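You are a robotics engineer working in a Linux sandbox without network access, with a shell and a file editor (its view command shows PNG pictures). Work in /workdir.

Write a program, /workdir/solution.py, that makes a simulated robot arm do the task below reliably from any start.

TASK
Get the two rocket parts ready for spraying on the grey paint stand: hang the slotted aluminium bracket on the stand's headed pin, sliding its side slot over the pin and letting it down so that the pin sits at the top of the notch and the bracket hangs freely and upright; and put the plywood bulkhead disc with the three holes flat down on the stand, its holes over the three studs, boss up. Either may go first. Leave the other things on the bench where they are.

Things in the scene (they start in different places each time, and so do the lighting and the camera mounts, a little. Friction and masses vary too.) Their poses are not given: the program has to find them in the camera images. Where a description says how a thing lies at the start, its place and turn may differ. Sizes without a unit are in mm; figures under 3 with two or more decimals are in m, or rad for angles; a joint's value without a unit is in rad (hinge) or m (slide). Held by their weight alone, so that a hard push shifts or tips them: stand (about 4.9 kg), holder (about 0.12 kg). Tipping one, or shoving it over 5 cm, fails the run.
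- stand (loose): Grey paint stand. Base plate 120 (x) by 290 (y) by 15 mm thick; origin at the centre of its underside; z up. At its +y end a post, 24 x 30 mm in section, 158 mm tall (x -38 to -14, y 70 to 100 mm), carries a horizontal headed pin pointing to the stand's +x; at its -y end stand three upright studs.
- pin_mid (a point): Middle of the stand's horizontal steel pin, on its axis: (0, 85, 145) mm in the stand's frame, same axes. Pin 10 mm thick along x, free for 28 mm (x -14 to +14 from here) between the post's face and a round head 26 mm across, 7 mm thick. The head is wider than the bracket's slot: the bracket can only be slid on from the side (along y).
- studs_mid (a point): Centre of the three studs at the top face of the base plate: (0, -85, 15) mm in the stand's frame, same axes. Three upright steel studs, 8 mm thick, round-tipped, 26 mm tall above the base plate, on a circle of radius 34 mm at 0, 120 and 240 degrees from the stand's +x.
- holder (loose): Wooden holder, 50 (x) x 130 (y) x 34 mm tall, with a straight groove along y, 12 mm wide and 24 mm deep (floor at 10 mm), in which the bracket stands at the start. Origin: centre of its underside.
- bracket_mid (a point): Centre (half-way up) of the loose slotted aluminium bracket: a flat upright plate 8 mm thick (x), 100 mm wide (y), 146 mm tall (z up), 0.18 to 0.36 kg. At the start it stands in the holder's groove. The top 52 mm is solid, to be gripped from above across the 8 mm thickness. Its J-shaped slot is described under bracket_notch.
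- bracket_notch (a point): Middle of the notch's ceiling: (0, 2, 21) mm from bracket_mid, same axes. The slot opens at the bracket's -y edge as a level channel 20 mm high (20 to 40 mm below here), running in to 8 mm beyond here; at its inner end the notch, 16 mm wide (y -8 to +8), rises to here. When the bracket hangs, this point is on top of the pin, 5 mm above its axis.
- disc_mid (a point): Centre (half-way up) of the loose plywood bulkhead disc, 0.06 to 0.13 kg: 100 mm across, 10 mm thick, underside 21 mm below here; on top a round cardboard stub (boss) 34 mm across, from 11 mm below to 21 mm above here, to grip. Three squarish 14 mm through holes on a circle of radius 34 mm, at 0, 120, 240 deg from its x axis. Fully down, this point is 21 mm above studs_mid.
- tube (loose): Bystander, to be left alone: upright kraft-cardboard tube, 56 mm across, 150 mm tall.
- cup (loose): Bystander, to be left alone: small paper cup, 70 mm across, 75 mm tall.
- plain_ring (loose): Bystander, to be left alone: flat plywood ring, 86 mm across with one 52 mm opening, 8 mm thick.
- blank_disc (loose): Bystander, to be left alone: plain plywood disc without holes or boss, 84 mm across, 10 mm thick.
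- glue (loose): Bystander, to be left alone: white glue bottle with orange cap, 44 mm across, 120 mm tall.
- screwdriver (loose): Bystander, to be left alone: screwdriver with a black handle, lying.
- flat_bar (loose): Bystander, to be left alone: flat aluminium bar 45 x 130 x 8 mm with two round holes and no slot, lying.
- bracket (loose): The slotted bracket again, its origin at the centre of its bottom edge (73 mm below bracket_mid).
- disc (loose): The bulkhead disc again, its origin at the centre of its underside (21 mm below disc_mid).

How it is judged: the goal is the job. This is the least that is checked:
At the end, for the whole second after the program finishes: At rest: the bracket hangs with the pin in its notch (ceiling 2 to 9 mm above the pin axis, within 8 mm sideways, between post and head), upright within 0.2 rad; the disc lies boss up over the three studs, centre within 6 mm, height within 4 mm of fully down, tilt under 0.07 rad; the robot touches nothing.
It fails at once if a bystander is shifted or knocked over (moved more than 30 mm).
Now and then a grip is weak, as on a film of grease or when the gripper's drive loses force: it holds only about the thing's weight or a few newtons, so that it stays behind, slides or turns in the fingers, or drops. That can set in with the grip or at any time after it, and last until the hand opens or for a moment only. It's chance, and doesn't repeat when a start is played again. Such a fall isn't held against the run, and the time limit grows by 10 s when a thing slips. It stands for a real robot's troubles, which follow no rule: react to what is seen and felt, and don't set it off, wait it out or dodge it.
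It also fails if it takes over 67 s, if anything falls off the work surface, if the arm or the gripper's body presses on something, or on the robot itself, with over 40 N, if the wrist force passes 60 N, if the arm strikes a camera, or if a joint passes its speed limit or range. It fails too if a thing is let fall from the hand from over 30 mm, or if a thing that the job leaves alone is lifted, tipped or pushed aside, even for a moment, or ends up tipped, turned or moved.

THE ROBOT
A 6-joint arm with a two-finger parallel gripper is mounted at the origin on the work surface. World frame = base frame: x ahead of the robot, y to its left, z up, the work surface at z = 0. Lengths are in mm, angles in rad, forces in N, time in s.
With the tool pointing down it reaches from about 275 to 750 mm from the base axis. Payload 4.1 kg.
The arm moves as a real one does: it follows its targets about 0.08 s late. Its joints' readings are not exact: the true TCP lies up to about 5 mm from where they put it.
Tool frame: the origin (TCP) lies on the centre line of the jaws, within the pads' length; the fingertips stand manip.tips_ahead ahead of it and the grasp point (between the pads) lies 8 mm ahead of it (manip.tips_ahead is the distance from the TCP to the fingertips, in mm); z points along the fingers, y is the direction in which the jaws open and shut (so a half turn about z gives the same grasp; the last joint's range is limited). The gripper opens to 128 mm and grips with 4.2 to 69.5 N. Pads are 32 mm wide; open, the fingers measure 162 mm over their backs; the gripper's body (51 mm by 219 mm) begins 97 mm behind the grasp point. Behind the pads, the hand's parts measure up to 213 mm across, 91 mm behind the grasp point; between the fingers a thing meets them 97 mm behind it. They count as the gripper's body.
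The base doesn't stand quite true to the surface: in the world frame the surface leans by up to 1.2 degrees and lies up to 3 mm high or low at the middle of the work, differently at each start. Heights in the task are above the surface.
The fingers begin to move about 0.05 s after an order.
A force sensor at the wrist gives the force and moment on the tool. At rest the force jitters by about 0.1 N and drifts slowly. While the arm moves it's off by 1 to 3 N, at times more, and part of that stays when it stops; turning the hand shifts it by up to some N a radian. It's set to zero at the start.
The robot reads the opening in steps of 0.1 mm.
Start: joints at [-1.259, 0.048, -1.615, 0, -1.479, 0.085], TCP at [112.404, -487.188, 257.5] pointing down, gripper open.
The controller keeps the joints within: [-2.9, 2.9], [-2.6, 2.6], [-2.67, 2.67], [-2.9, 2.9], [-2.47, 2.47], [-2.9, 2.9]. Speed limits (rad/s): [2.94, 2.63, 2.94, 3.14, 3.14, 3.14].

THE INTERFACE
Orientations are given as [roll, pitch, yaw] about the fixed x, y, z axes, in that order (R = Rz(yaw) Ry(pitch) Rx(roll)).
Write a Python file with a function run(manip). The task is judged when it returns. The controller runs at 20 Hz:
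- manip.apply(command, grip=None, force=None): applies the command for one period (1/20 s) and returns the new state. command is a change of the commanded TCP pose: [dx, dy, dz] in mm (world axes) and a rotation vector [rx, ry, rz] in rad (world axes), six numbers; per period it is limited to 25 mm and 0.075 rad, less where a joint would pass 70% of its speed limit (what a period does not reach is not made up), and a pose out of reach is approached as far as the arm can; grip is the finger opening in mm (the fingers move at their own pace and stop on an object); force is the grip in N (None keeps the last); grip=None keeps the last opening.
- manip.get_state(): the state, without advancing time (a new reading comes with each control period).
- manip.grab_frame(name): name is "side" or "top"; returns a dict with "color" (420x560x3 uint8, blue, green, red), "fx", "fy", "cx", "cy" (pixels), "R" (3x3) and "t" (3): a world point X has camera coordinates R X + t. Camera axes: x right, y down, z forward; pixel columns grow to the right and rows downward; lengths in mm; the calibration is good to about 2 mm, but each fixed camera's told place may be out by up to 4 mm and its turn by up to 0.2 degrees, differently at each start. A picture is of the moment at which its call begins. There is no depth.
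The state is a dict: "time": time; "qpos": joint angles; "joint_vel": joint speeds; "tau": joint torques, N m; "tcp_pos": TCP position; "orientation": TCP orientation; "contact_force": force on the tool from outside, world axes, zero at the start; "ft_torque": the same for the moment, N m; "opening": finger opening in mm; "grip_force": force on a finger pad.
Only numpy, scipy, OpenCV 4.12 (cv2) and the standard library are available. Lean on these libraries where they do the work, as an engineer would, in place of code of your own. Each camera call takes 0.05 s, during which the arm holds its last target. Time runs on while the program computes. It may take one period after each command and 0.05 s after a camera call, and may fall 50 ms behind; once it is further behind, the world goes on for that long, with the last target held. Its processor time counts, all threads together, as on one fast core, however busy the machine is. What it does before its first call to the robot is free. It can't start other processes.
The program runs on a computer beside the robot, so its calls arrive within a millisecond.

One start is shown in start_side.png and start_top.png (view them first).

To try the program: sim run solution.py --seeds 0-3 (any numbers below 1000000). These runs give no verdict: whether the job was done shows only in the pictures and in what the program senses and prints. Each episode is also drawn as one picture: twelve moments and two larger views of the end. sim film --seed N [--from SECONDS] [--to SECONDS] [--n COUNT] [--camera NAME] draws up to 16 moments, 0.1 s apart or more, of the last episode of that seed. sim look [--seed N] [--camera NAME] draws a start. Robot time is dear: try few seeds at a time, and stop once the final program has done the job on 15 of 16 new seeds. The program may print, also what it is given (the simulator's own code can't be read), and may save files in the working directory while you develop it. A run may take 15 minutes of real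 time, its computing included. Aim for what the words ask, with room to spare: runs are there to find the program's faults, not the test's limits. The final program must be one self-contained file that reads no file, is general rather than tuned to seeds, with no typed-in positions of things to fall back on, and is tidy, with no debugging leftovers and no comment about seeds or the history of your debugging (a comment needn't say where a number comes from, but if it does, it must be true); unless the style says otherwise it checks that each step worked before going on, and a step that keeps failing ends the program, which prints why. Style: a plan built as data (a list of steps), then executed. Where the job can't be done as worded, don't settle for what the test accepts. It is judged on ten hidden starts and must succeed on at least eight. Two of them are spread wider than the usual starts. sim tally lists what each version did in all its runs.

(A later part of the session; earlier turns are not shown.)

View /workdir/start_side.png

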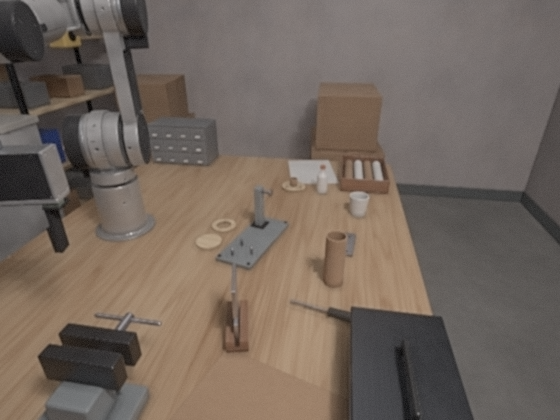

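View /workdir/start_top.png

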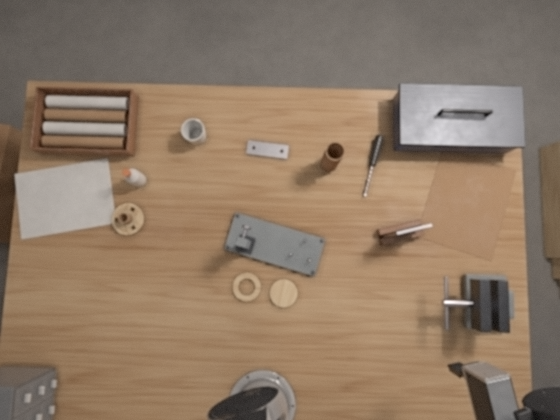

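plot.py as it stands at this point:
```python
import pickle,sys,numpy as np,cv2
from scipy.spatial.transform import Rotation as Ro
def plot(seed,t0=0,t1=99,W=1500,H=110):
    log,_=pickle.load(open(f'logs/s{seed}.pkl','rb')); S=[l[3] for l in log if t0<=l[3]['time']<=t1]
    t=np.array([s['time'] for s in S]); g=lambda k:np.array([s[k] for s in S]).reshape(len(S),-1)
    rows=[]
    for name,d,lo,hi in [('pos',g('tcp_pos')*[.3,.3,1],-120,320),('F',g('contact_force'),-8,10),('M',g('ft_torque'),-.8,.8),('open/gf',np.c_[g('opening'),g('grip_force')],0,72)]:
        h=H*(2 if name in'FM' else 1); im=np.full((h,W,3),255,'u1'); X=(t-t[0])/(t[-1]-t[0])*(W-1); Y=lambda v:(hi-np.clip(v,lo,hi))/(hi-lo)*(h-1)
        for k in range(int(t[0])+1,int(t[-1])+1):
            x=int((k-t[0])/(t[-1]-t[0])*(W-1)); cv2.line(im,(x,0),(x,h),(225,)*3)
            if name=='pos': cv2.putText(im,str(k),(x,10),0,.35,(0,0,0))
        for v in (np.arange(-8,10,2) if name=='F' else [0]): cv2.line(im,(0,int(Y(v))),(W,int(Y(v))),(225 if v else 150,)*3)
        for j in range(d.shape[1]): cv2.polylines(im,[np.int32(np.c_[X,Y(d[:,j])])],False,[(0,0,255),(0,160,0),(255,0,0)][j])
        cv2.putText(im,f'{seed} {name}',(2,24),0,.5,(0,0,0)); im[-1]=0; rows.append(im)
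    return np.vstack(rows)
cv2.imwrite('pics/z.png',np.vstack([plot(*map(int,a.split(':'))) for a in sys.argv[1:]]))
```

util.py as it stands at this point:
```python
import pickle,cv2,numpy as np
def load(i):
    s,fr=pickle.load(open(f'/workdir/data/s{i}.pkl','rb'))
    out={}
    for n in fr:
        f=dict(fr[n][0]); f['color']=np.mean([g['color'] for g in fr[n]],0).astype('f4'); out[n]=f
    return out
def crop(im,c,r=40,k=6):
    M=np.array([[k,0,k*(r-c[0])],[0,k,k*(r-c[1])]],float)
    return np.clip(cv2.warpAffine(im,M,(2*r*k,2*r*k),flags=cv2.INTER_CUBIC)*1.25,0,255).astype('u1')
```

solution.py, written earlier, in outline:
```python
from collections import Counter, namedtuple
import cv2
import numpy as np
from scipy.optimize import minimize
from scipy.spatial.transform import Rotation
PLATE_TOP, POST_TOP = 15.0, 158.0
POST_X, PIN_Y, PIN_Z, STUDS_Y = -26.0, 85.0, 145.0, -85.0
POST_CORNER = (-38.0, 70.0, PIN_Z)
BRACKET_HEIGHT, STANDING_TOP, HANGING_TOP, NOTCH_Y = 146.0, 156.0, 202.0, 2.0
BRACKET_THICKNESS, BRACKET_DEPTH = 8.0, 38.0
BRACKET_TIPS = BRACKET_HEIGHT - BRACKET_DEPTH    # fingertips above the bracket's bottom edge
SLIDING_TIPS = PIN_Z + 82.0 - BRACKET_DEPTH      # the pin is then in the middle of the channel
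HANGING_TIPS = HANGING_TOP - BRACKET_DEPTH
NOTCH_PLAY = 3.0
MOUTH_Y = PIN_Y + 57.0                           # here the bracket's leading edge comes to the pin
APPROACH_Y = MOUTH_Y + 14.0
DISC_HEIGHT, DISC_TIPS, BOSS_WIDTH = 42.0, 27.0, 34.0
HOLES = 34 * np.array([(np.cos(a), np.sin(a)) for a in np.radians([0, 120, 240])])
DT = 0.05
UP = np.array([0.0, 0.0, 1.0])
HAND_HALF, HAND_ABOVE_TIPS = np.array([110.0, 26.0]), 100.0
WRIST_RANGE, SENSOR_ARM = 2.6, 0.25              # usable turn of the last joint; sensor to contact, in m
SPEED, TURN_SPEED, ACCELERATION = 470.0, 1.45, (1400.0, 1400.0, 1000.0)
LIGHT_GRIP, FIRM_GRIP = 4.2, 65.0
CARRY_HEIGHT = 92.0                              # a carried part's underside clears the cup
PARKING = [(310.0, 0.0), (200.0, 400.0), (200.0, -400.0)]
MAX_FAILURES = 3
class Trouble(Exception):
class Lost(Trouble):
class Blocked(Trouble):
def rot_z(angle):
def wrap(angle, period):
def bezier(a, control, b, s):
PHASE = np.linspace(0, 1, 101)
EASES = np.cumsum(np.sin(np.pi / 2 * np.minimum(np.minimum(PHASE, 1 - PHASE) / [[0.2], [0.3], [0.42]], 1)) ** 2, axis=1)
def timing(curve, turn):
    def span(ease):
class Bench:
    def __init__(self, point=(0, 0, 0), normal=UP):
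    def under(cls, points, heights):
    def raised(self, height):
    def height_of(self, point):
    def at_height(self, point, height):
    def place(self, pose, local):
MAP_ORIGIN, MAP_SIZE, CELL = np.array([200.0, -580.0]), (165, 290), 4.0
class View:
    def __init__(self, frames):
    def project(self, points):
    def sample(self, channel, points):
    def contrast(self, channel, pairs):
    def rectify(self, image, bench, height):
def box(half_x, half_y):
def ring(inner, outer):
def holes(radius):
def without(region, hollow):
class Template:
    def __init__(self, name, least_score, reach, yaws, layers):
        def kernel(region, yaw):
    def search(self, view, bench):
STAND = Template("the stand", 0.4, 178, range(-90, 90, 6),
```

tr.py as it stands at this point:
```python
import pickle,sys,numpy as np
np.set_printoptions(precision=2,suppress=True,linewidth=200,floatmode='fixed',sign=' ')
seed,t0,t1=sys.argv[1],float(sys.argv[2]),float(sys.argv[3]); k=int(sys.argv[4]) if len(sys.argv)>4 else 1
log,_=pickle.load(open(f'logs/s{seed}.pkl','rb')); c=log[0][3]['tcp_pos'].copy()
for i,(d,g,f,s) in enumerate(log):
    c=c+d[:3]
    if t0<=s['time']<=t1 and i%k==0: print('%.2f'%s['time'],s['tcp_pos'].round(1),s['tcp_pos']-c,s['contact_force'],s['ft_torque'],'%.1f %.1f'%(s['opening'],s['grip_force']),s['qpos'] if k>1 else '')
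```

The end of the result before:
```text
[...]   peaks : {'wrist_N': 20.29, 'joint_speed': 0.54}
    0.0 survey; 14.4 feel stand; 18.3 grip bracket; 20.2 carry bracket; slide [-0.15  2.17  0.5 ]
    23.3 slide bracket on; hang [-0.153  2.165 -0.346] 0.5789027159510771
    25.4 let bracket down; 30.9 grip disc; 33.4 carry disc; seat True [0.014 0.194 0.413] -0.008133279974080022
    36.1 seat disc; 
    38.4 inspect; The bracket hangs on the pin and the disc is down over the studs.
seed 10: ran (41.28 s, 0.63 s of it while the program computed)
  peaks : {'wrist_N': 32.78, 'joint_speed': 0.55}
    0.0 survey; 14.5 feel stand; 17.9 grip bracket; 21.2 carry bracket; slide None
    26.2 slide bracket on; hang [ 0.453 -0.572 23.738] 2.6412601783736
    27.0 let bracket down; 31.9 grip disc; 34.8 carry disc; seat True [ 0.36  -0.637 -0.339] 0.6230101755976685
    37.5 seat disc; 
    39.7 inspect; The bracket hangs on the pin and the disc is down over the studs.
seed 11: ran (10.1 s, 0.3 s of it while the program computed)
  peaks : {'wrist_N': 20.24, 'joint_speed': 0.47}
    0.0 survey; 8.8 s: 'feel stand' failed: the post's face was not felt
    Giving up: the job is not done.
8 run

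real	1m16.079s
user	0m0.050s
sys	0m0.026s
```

```bash
cd /workdir; python3 tr.py 4 7.9 9;python3 tr.py 11 8.2 9; python3 plot.py 10:17:29 4:2:9
```

View /workdir/pics/z.png

```bash
cd /workdir; cp $(ls -t pics/film_*_10.png|head -1) pics/f.png
```

View /workdir/pics/f.png

```text
7.92 [ 624.70   84.40  159.20] [ 0.59  0.86  1.71] [ 0.10  1.14  0.04] [-0.00  0.01 -0.02] 124.0 0.0 
7.97 [ 625.00   83.90  159.20] [ 0.82  0.46  1.67] [ 0.04  0.78 -0.13] [-0.00 -0.01 -0.03] 124.0 0.0 
8.02 [ 625.20   83.60  159.20] [ 0.99  0.18  1.65] [-0.22  0.53  0.14] [ 0.01 -0.00 -0.03] 124.0 0.0 
8.07 [ 625.10   83.50  159.10] [ 0.97  0.06  1.59] [-0.11  0.42 -0.23] [ 0.00 -0.01 -0.01] 124.0 0.0 
8.12 [ 625.00   83.40  159.10] [ 0.85  0.04  1.58] [-0.15  0.66 -0.04] [ 0.00 -0.00  0.01] 124.0 0.0 
8.17 [ 624.90   83.40  159.10] [ 0.76  0.03  1.56] [-0.19  0.51 -0.17] [ 0.01  0.01 -0.00] 124.0 0.0 
8.22 [ 624.90   83.40  159.10] [ 0.72  0.02  1.58] [-0.24  0.91 -0.07] [ 0.02 -0.00 -0.00] 124.0 0.0 
8.27 [ 624.80   83.40  159.00] [ 0.65  0.02  1.50] [-0.23  0.96 -0.15] [ 0.01  0.01 -0.02] 119.4 0.0 
8.32 [ 624.80   83.40  158.90] [ 0.59 -0.03  1.39] [-0.02  1.14 -0.35] [ 0.01  0.01 -0.01] 110.9 0.0 
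8.37 [ 624.70   83.30  158.80] [ 0.56 -0.13  1.29] [-0.01  0.83 -0.09] [-0.00 -0.00  0.01] 101.0 0.0 
8.42 [ 624.70   83.20  158.70] [ 0.51 -0.20  1.18] [-0.19  0.77 -0.03] [ 0.02 -0.00  0.00] 90.7 0.0 
8.47 [ 624.60   83.20  158.60] [ 0.44 -0.24  1.07] [-0.28  0.96  0.06] [ 0.01 -0.01 -0.02] 80.2 0.0 
8.52 [ 624.50   83.10  158.50] [ 0.36 -0.27  0.95] [-0.35  0.87 -0.02] [ 0.02 -0.00  0.00] 69.6 0.0 
8.57 [ 624.20   83.10  158.40] [ 0.03 -0.28  0.84] [-12.92   6.28   2.45] [ 1.21  2.44 -0.17] 59.9 4.6 
8.62 [ 623.90   83.20  158.30] [-0.31 -0.20  0.80] [-1.24  5.01  3.86] [ 1.02  0.42 -0.15] 59.2 4.2 
8.67 [ 623.90   83.20  158.30] [-0.31 -0.21  0.79] [-1.76  5.21  3.06] [ 1.08  0.50 -0.16] 59.2 4.2 
8.72 [ 623.90   83.20  158.30] [-0.32 -0.20  0.81] [-1.81  5.41  3.07] [ 1.10  0.50 -0.14] 59.2 4.2 
8.77 [ 623.90   82.90  158.30] [-0.26 -0.54  0.80] [-0.07  0.90  0.03] [ 0.03 -0.01 -0.00] 63.8 0.0 
8.20 [ 538.80   38.00  153.50] [ 0.73  0.05  0.83] [ 0.71  1.20  0.16] [ 0.00  0.01 -0.01] 124.0 0.0 
8.25 [ 538.70   38.00  153.40] [ 0.66  0.04  0.79] [ 0.46  1.04  0.17] [-0.03 -0.01  0.01] 124.0 0.0 
8.30 [ 538.60   38.00  153.40] [ 0.59  0.05  0.72] [ 0.39  1.04  0.32] [-0.01  0.01 -0.01] 119.4 0.0 
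8.35 [ 538.60   38.00  153.30] [ 0.54  0.04  0.64] [ 0.65  1.08  0.04] [ 0.00  0.01 -0.01] 110.9 0.0 
8.40 [ 538.50   38.00  153.20] [ 0.45  0.05  0.52] [ 0.52  1.03  0.06] [-0.01  0.00 -0.01] 101.0 0.0 
8.45 [ 538.50   38.00  153.10] [ 0.41  0.03  0.43] [ 0.44  0.92  0.16] [-0.02  0.01 -0.01] 90.7 0.0 
8.50 [ 538.40   38.00  153.00] [ 0.37  0.03  0.36] [ 0.54  1.17  0.10] [ 0.00 -0.01 -0.02] 80.2 0.0 
8.55 [ 538.40   38.00  152.90] [ 0.32  0.03  0.29] [ 0.58  1.07  0.13] [-0.01 -0.00 -0.00] 69.6 0.0 
8.60 [ 538.00   38.00  152.80] [-0.04  0.08  0.18] [-10.23   5.70   4.48] [ 1.12  2.26 -0.15] 60.3 4.8 
8.65 [ 537.40   38.20  152.80] [-0.60  0.27  0.11] [-0.50  0.10  5.17] [-0.23  0.22 -0.10] 59.2 4.2 
8.70 [ 537.40   38.20  152.80] [-0.61  0.26  0.12] [-1.47  0.23  5.14] [-0.20  0.48 -0.08] 59.2 4.2 
8.75 [ 537.40   38.20  152.80] [-0.60  0.26  0.11] [-1.30  0.33  5.10] [-0.21  0.48 -0.10] 59.2 4.2 
8.80 [ 537.50   38.20  152.70] [-0.50  0.28  0.06] [ 0.69  1.09  0.45] [-0.02 -0.01 -0.02] 63.8 0.0
```

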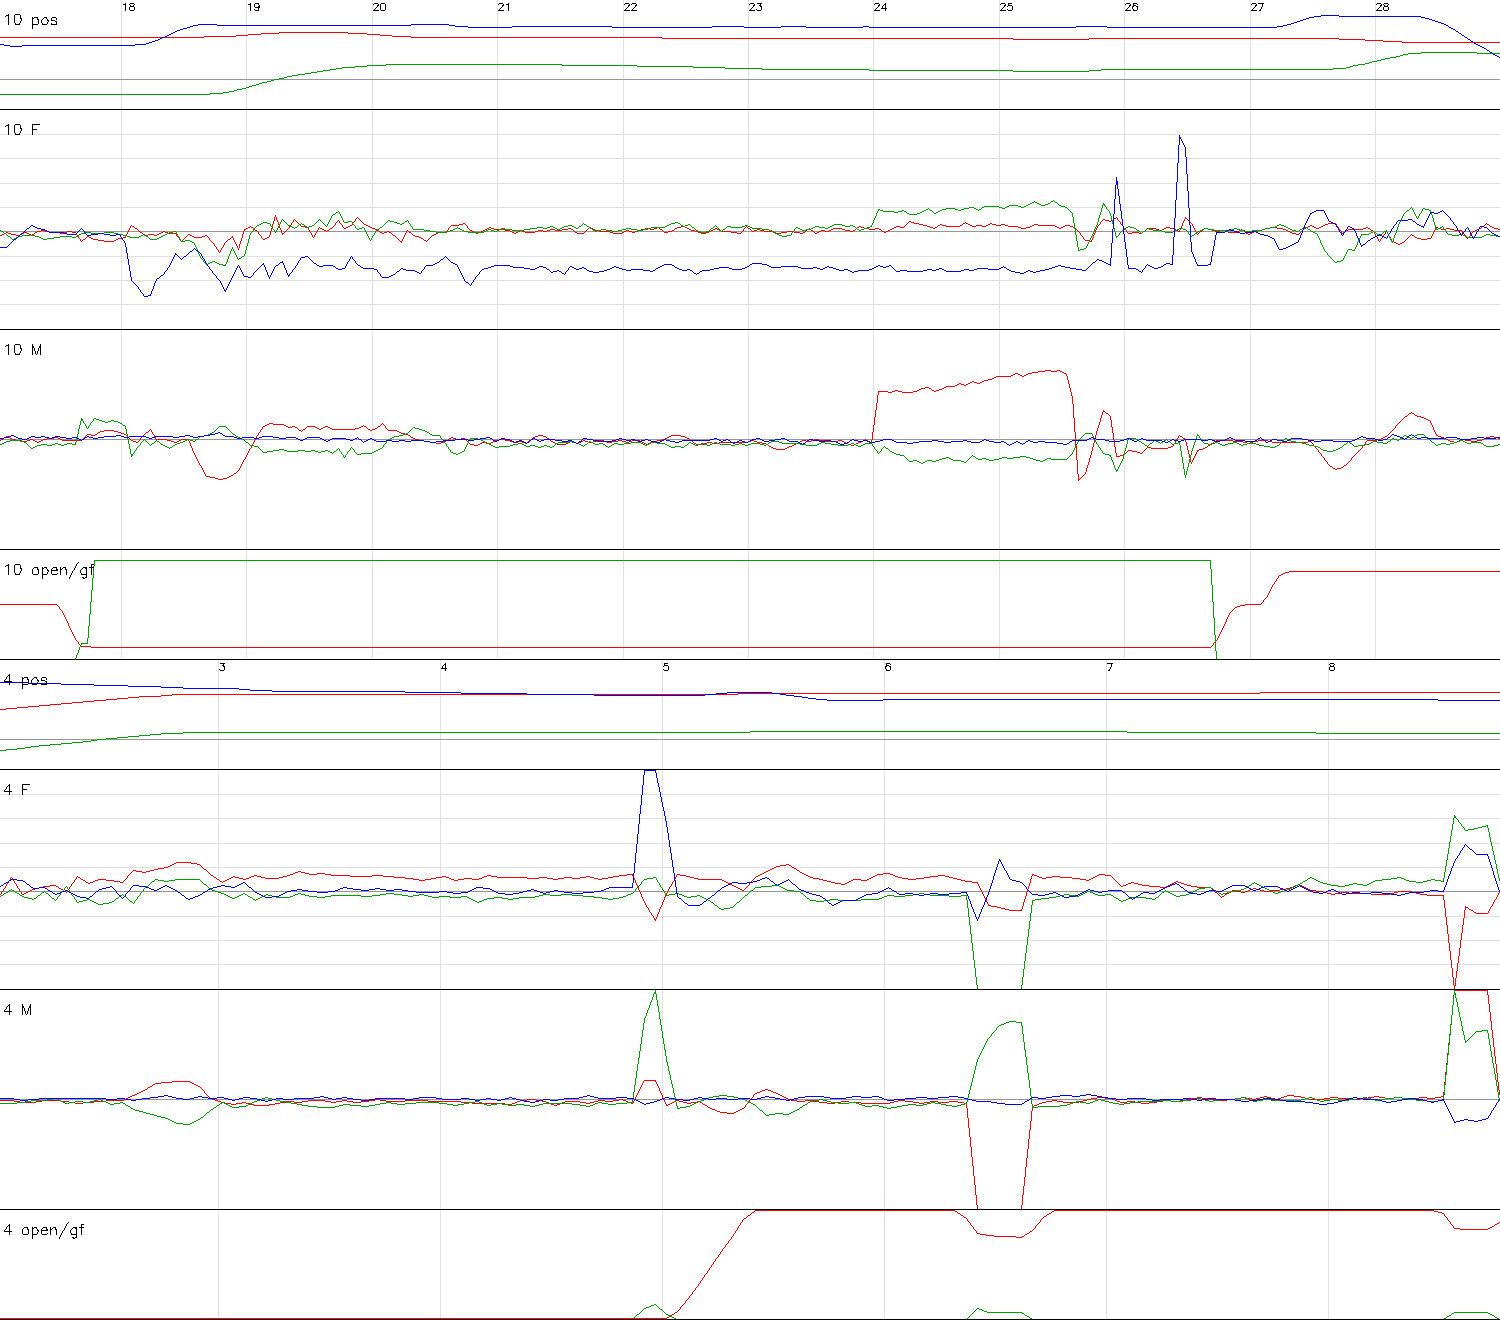

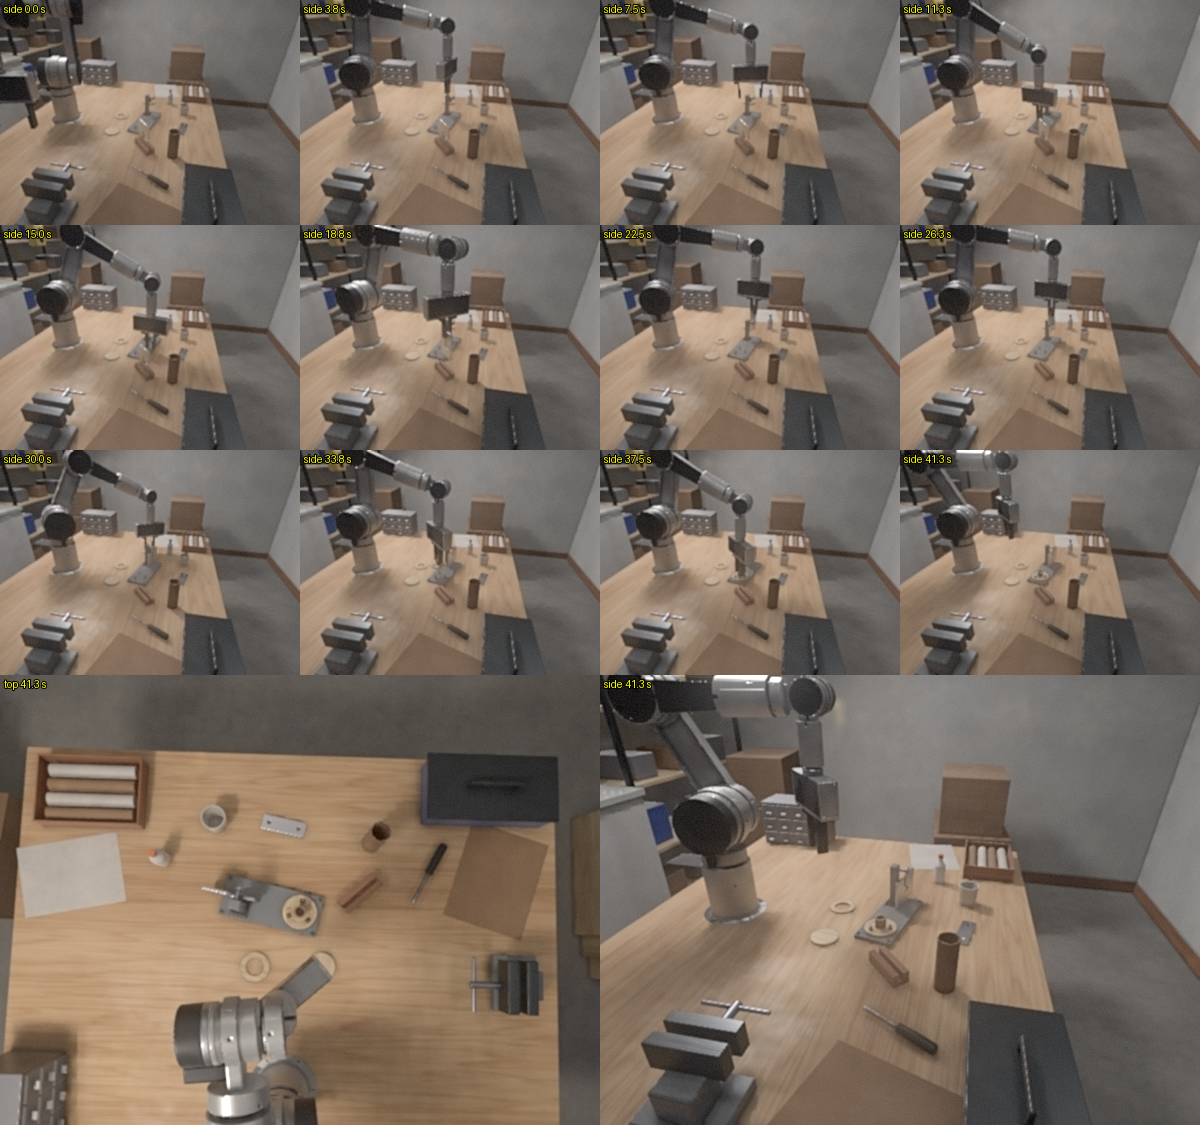

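```bash
cd /workdir; cat > fin.py <<'E'
import re,pickle,sys,numpy as np,cv2
from solution import *
from util import crop
def final(seed):
    t=open('all.log').read(); blk=[b for b in re.split(r'(?=seed \d+: )',t) if b.startswith(f'seed {seed}: ')][-1]
    p=np.array(eval(re.search(r'ST (\[.*\])',blk).group(1))); log,fr=pickle.load(open(f'logs/s{seed}.pkl','rb'))
    g=lambda n:[f for m,_,f in fr if m==n]
    return p[:3],Bench(p[3:6],p[6:9]),p[9:],g('top'),g('side')
if __name__=='__main__':
  tiles=[]
  for s in sys.argv[1:]:
    st,B,sh,top,side=final(s); row=[]
    for fs,r,k in((top,60,3),(side,45,4)):
        v=View(fs[-3:]); v.shift=sh if fs is top else 0*sh; im=np.mean([f['color'] for f in fs[-3:]],0).astype('f4')
        c=v.project(B.place(st,(0,10,90))); im=crop(im,c,r,k)
        for uv in (v.project(B.place(st,[(0,33,202),(0,133,202),(0,33,56),(0,133,56),(0,-85,57)]))-c+r)*k: cv2.circle(im,tuple(np.int32(uv)),1,(0,0,255),-1)
        cv2.putText(im,s,(3,15),0,.6,(0,0,0),2); row.append(im)
    tiles.append(np.hstack(row))
  while len(tiles)%2: tiles.append(0*tiles[0])
  cv2.imwrite('pics/z.png',np.vstack([np.hstack(tiles[i:i+2]) for i in range(0,len(tiles),2)]))
E
python3 fin.py 5 7 8 9 10; python3 - <<'E'
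import pickle,numpy as np
np.set_printoptions(precision=1,suppress=True,linewidth=220,floatmode='fixed')
for s,t in((5,20.9),(7,22.1),(8,19.5),(9,20.2),(10,21.2),(2,25.1),(0,24.3)):
    log,_=pickle.load(open(f'logs/s{s}.pkl','rb')); i=min(range(len(log)),key=lambda i:abs(log[i][3]['time']-t))
    d=log[i+8][0][:2]; d=d/np.linalg.norm(d)
    f=np.array([-np.array([-l[3]['ft_torque'][1],l[3]['ft_torque'][0]])@d/.25 for l in log[i-2:i+62]])
    print(s,' '.join('%d'%round(x*10) for x in f-f[:3].mean()))
E
```

View /workdir/pics/z.png

```text
5 -1 1 0 1 2 1 0 0 0 0 0 0 0 1 1 0 0 0 1 0 0 0 0 1 1 2 3 2 1 1 -1 1 0 0 0 0 0 0 0 0 -1 -1 -1 -2 -1 0 0 0 0 0 0 0 0 -1 0 1 31 51 45 30 -1 -2 0 0
7 0 1 -1 0 2 3 2 1 1 0 0 1 0 1 1 1 1 1 1 0 0 1 1 1 1 1 2 2 1 1 0 0 0 0 0 0 1 0 1 0 1 1 0 -2 -1 -1 0 1 1 2 1 0 0 0 1 1 1 1 1 13 30 46 43 35
8 0 0 0 1 2 1 1 0 1 0 -1 1 0 0 1 1 0 0 1 0 0 0 0 0 1 1 2 1 1 0 -1 -1 0 0 0 1 0 1 1 0 0 -1 -2 -2 -1 -1 0 0 0 1 1 0 0 0 0 0 0 0 0 1 0 62 69 61
9 -1 0 1 2 2 3 2 1 0 0 0 1 0 1 0 0 1 1 0 0 0 1 1 1 1 1 2 2 2 1 0 0 0 0 1 0 1 0 0 1 1 0 -1 -1 -2 -1 -1 1 1 1 1 0 0 1 0 53 63 56 32 5 -2 0 1 1
10 0 0 0 0 1 2 2 0 -1 -1 0 -1 0 0 0 0 0 0 0 0 0 0 -1 0 0 0 2 2 2 0 -1 -1 0 -1 0 0 0 0 0 0 0 -1 -2 -2 -2 -1 -1 0 0 1 0 0 0 0 0 -1 0 0 -1 15 14 14 15 15
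2 0 0 0 0 0 2 1 1 0 0 0 -1 0 0 0 0 0 0 0 0 0 0 0 0 0 0 0 2 1 0 -1 -1 0 0 0 0 0 0 0 -1 1 -1 -1 -2 -2 -2 0 0 1 0 0 -1 4 4 3 3 3 3 4 4 4 5 5 4
0 0 0 0 0 1 2 1 0 0 0 0 1 0 1 0 0 0 0 0 0 1 0 1 0 0 1 2 3 3 1 0 0 0 0 1 0 0 0 0 1 1 0 -1 -1 -2 -2 0 0 0 0 0 0 1 0 0 0 27 60 69 61 39 5 -1 1
```

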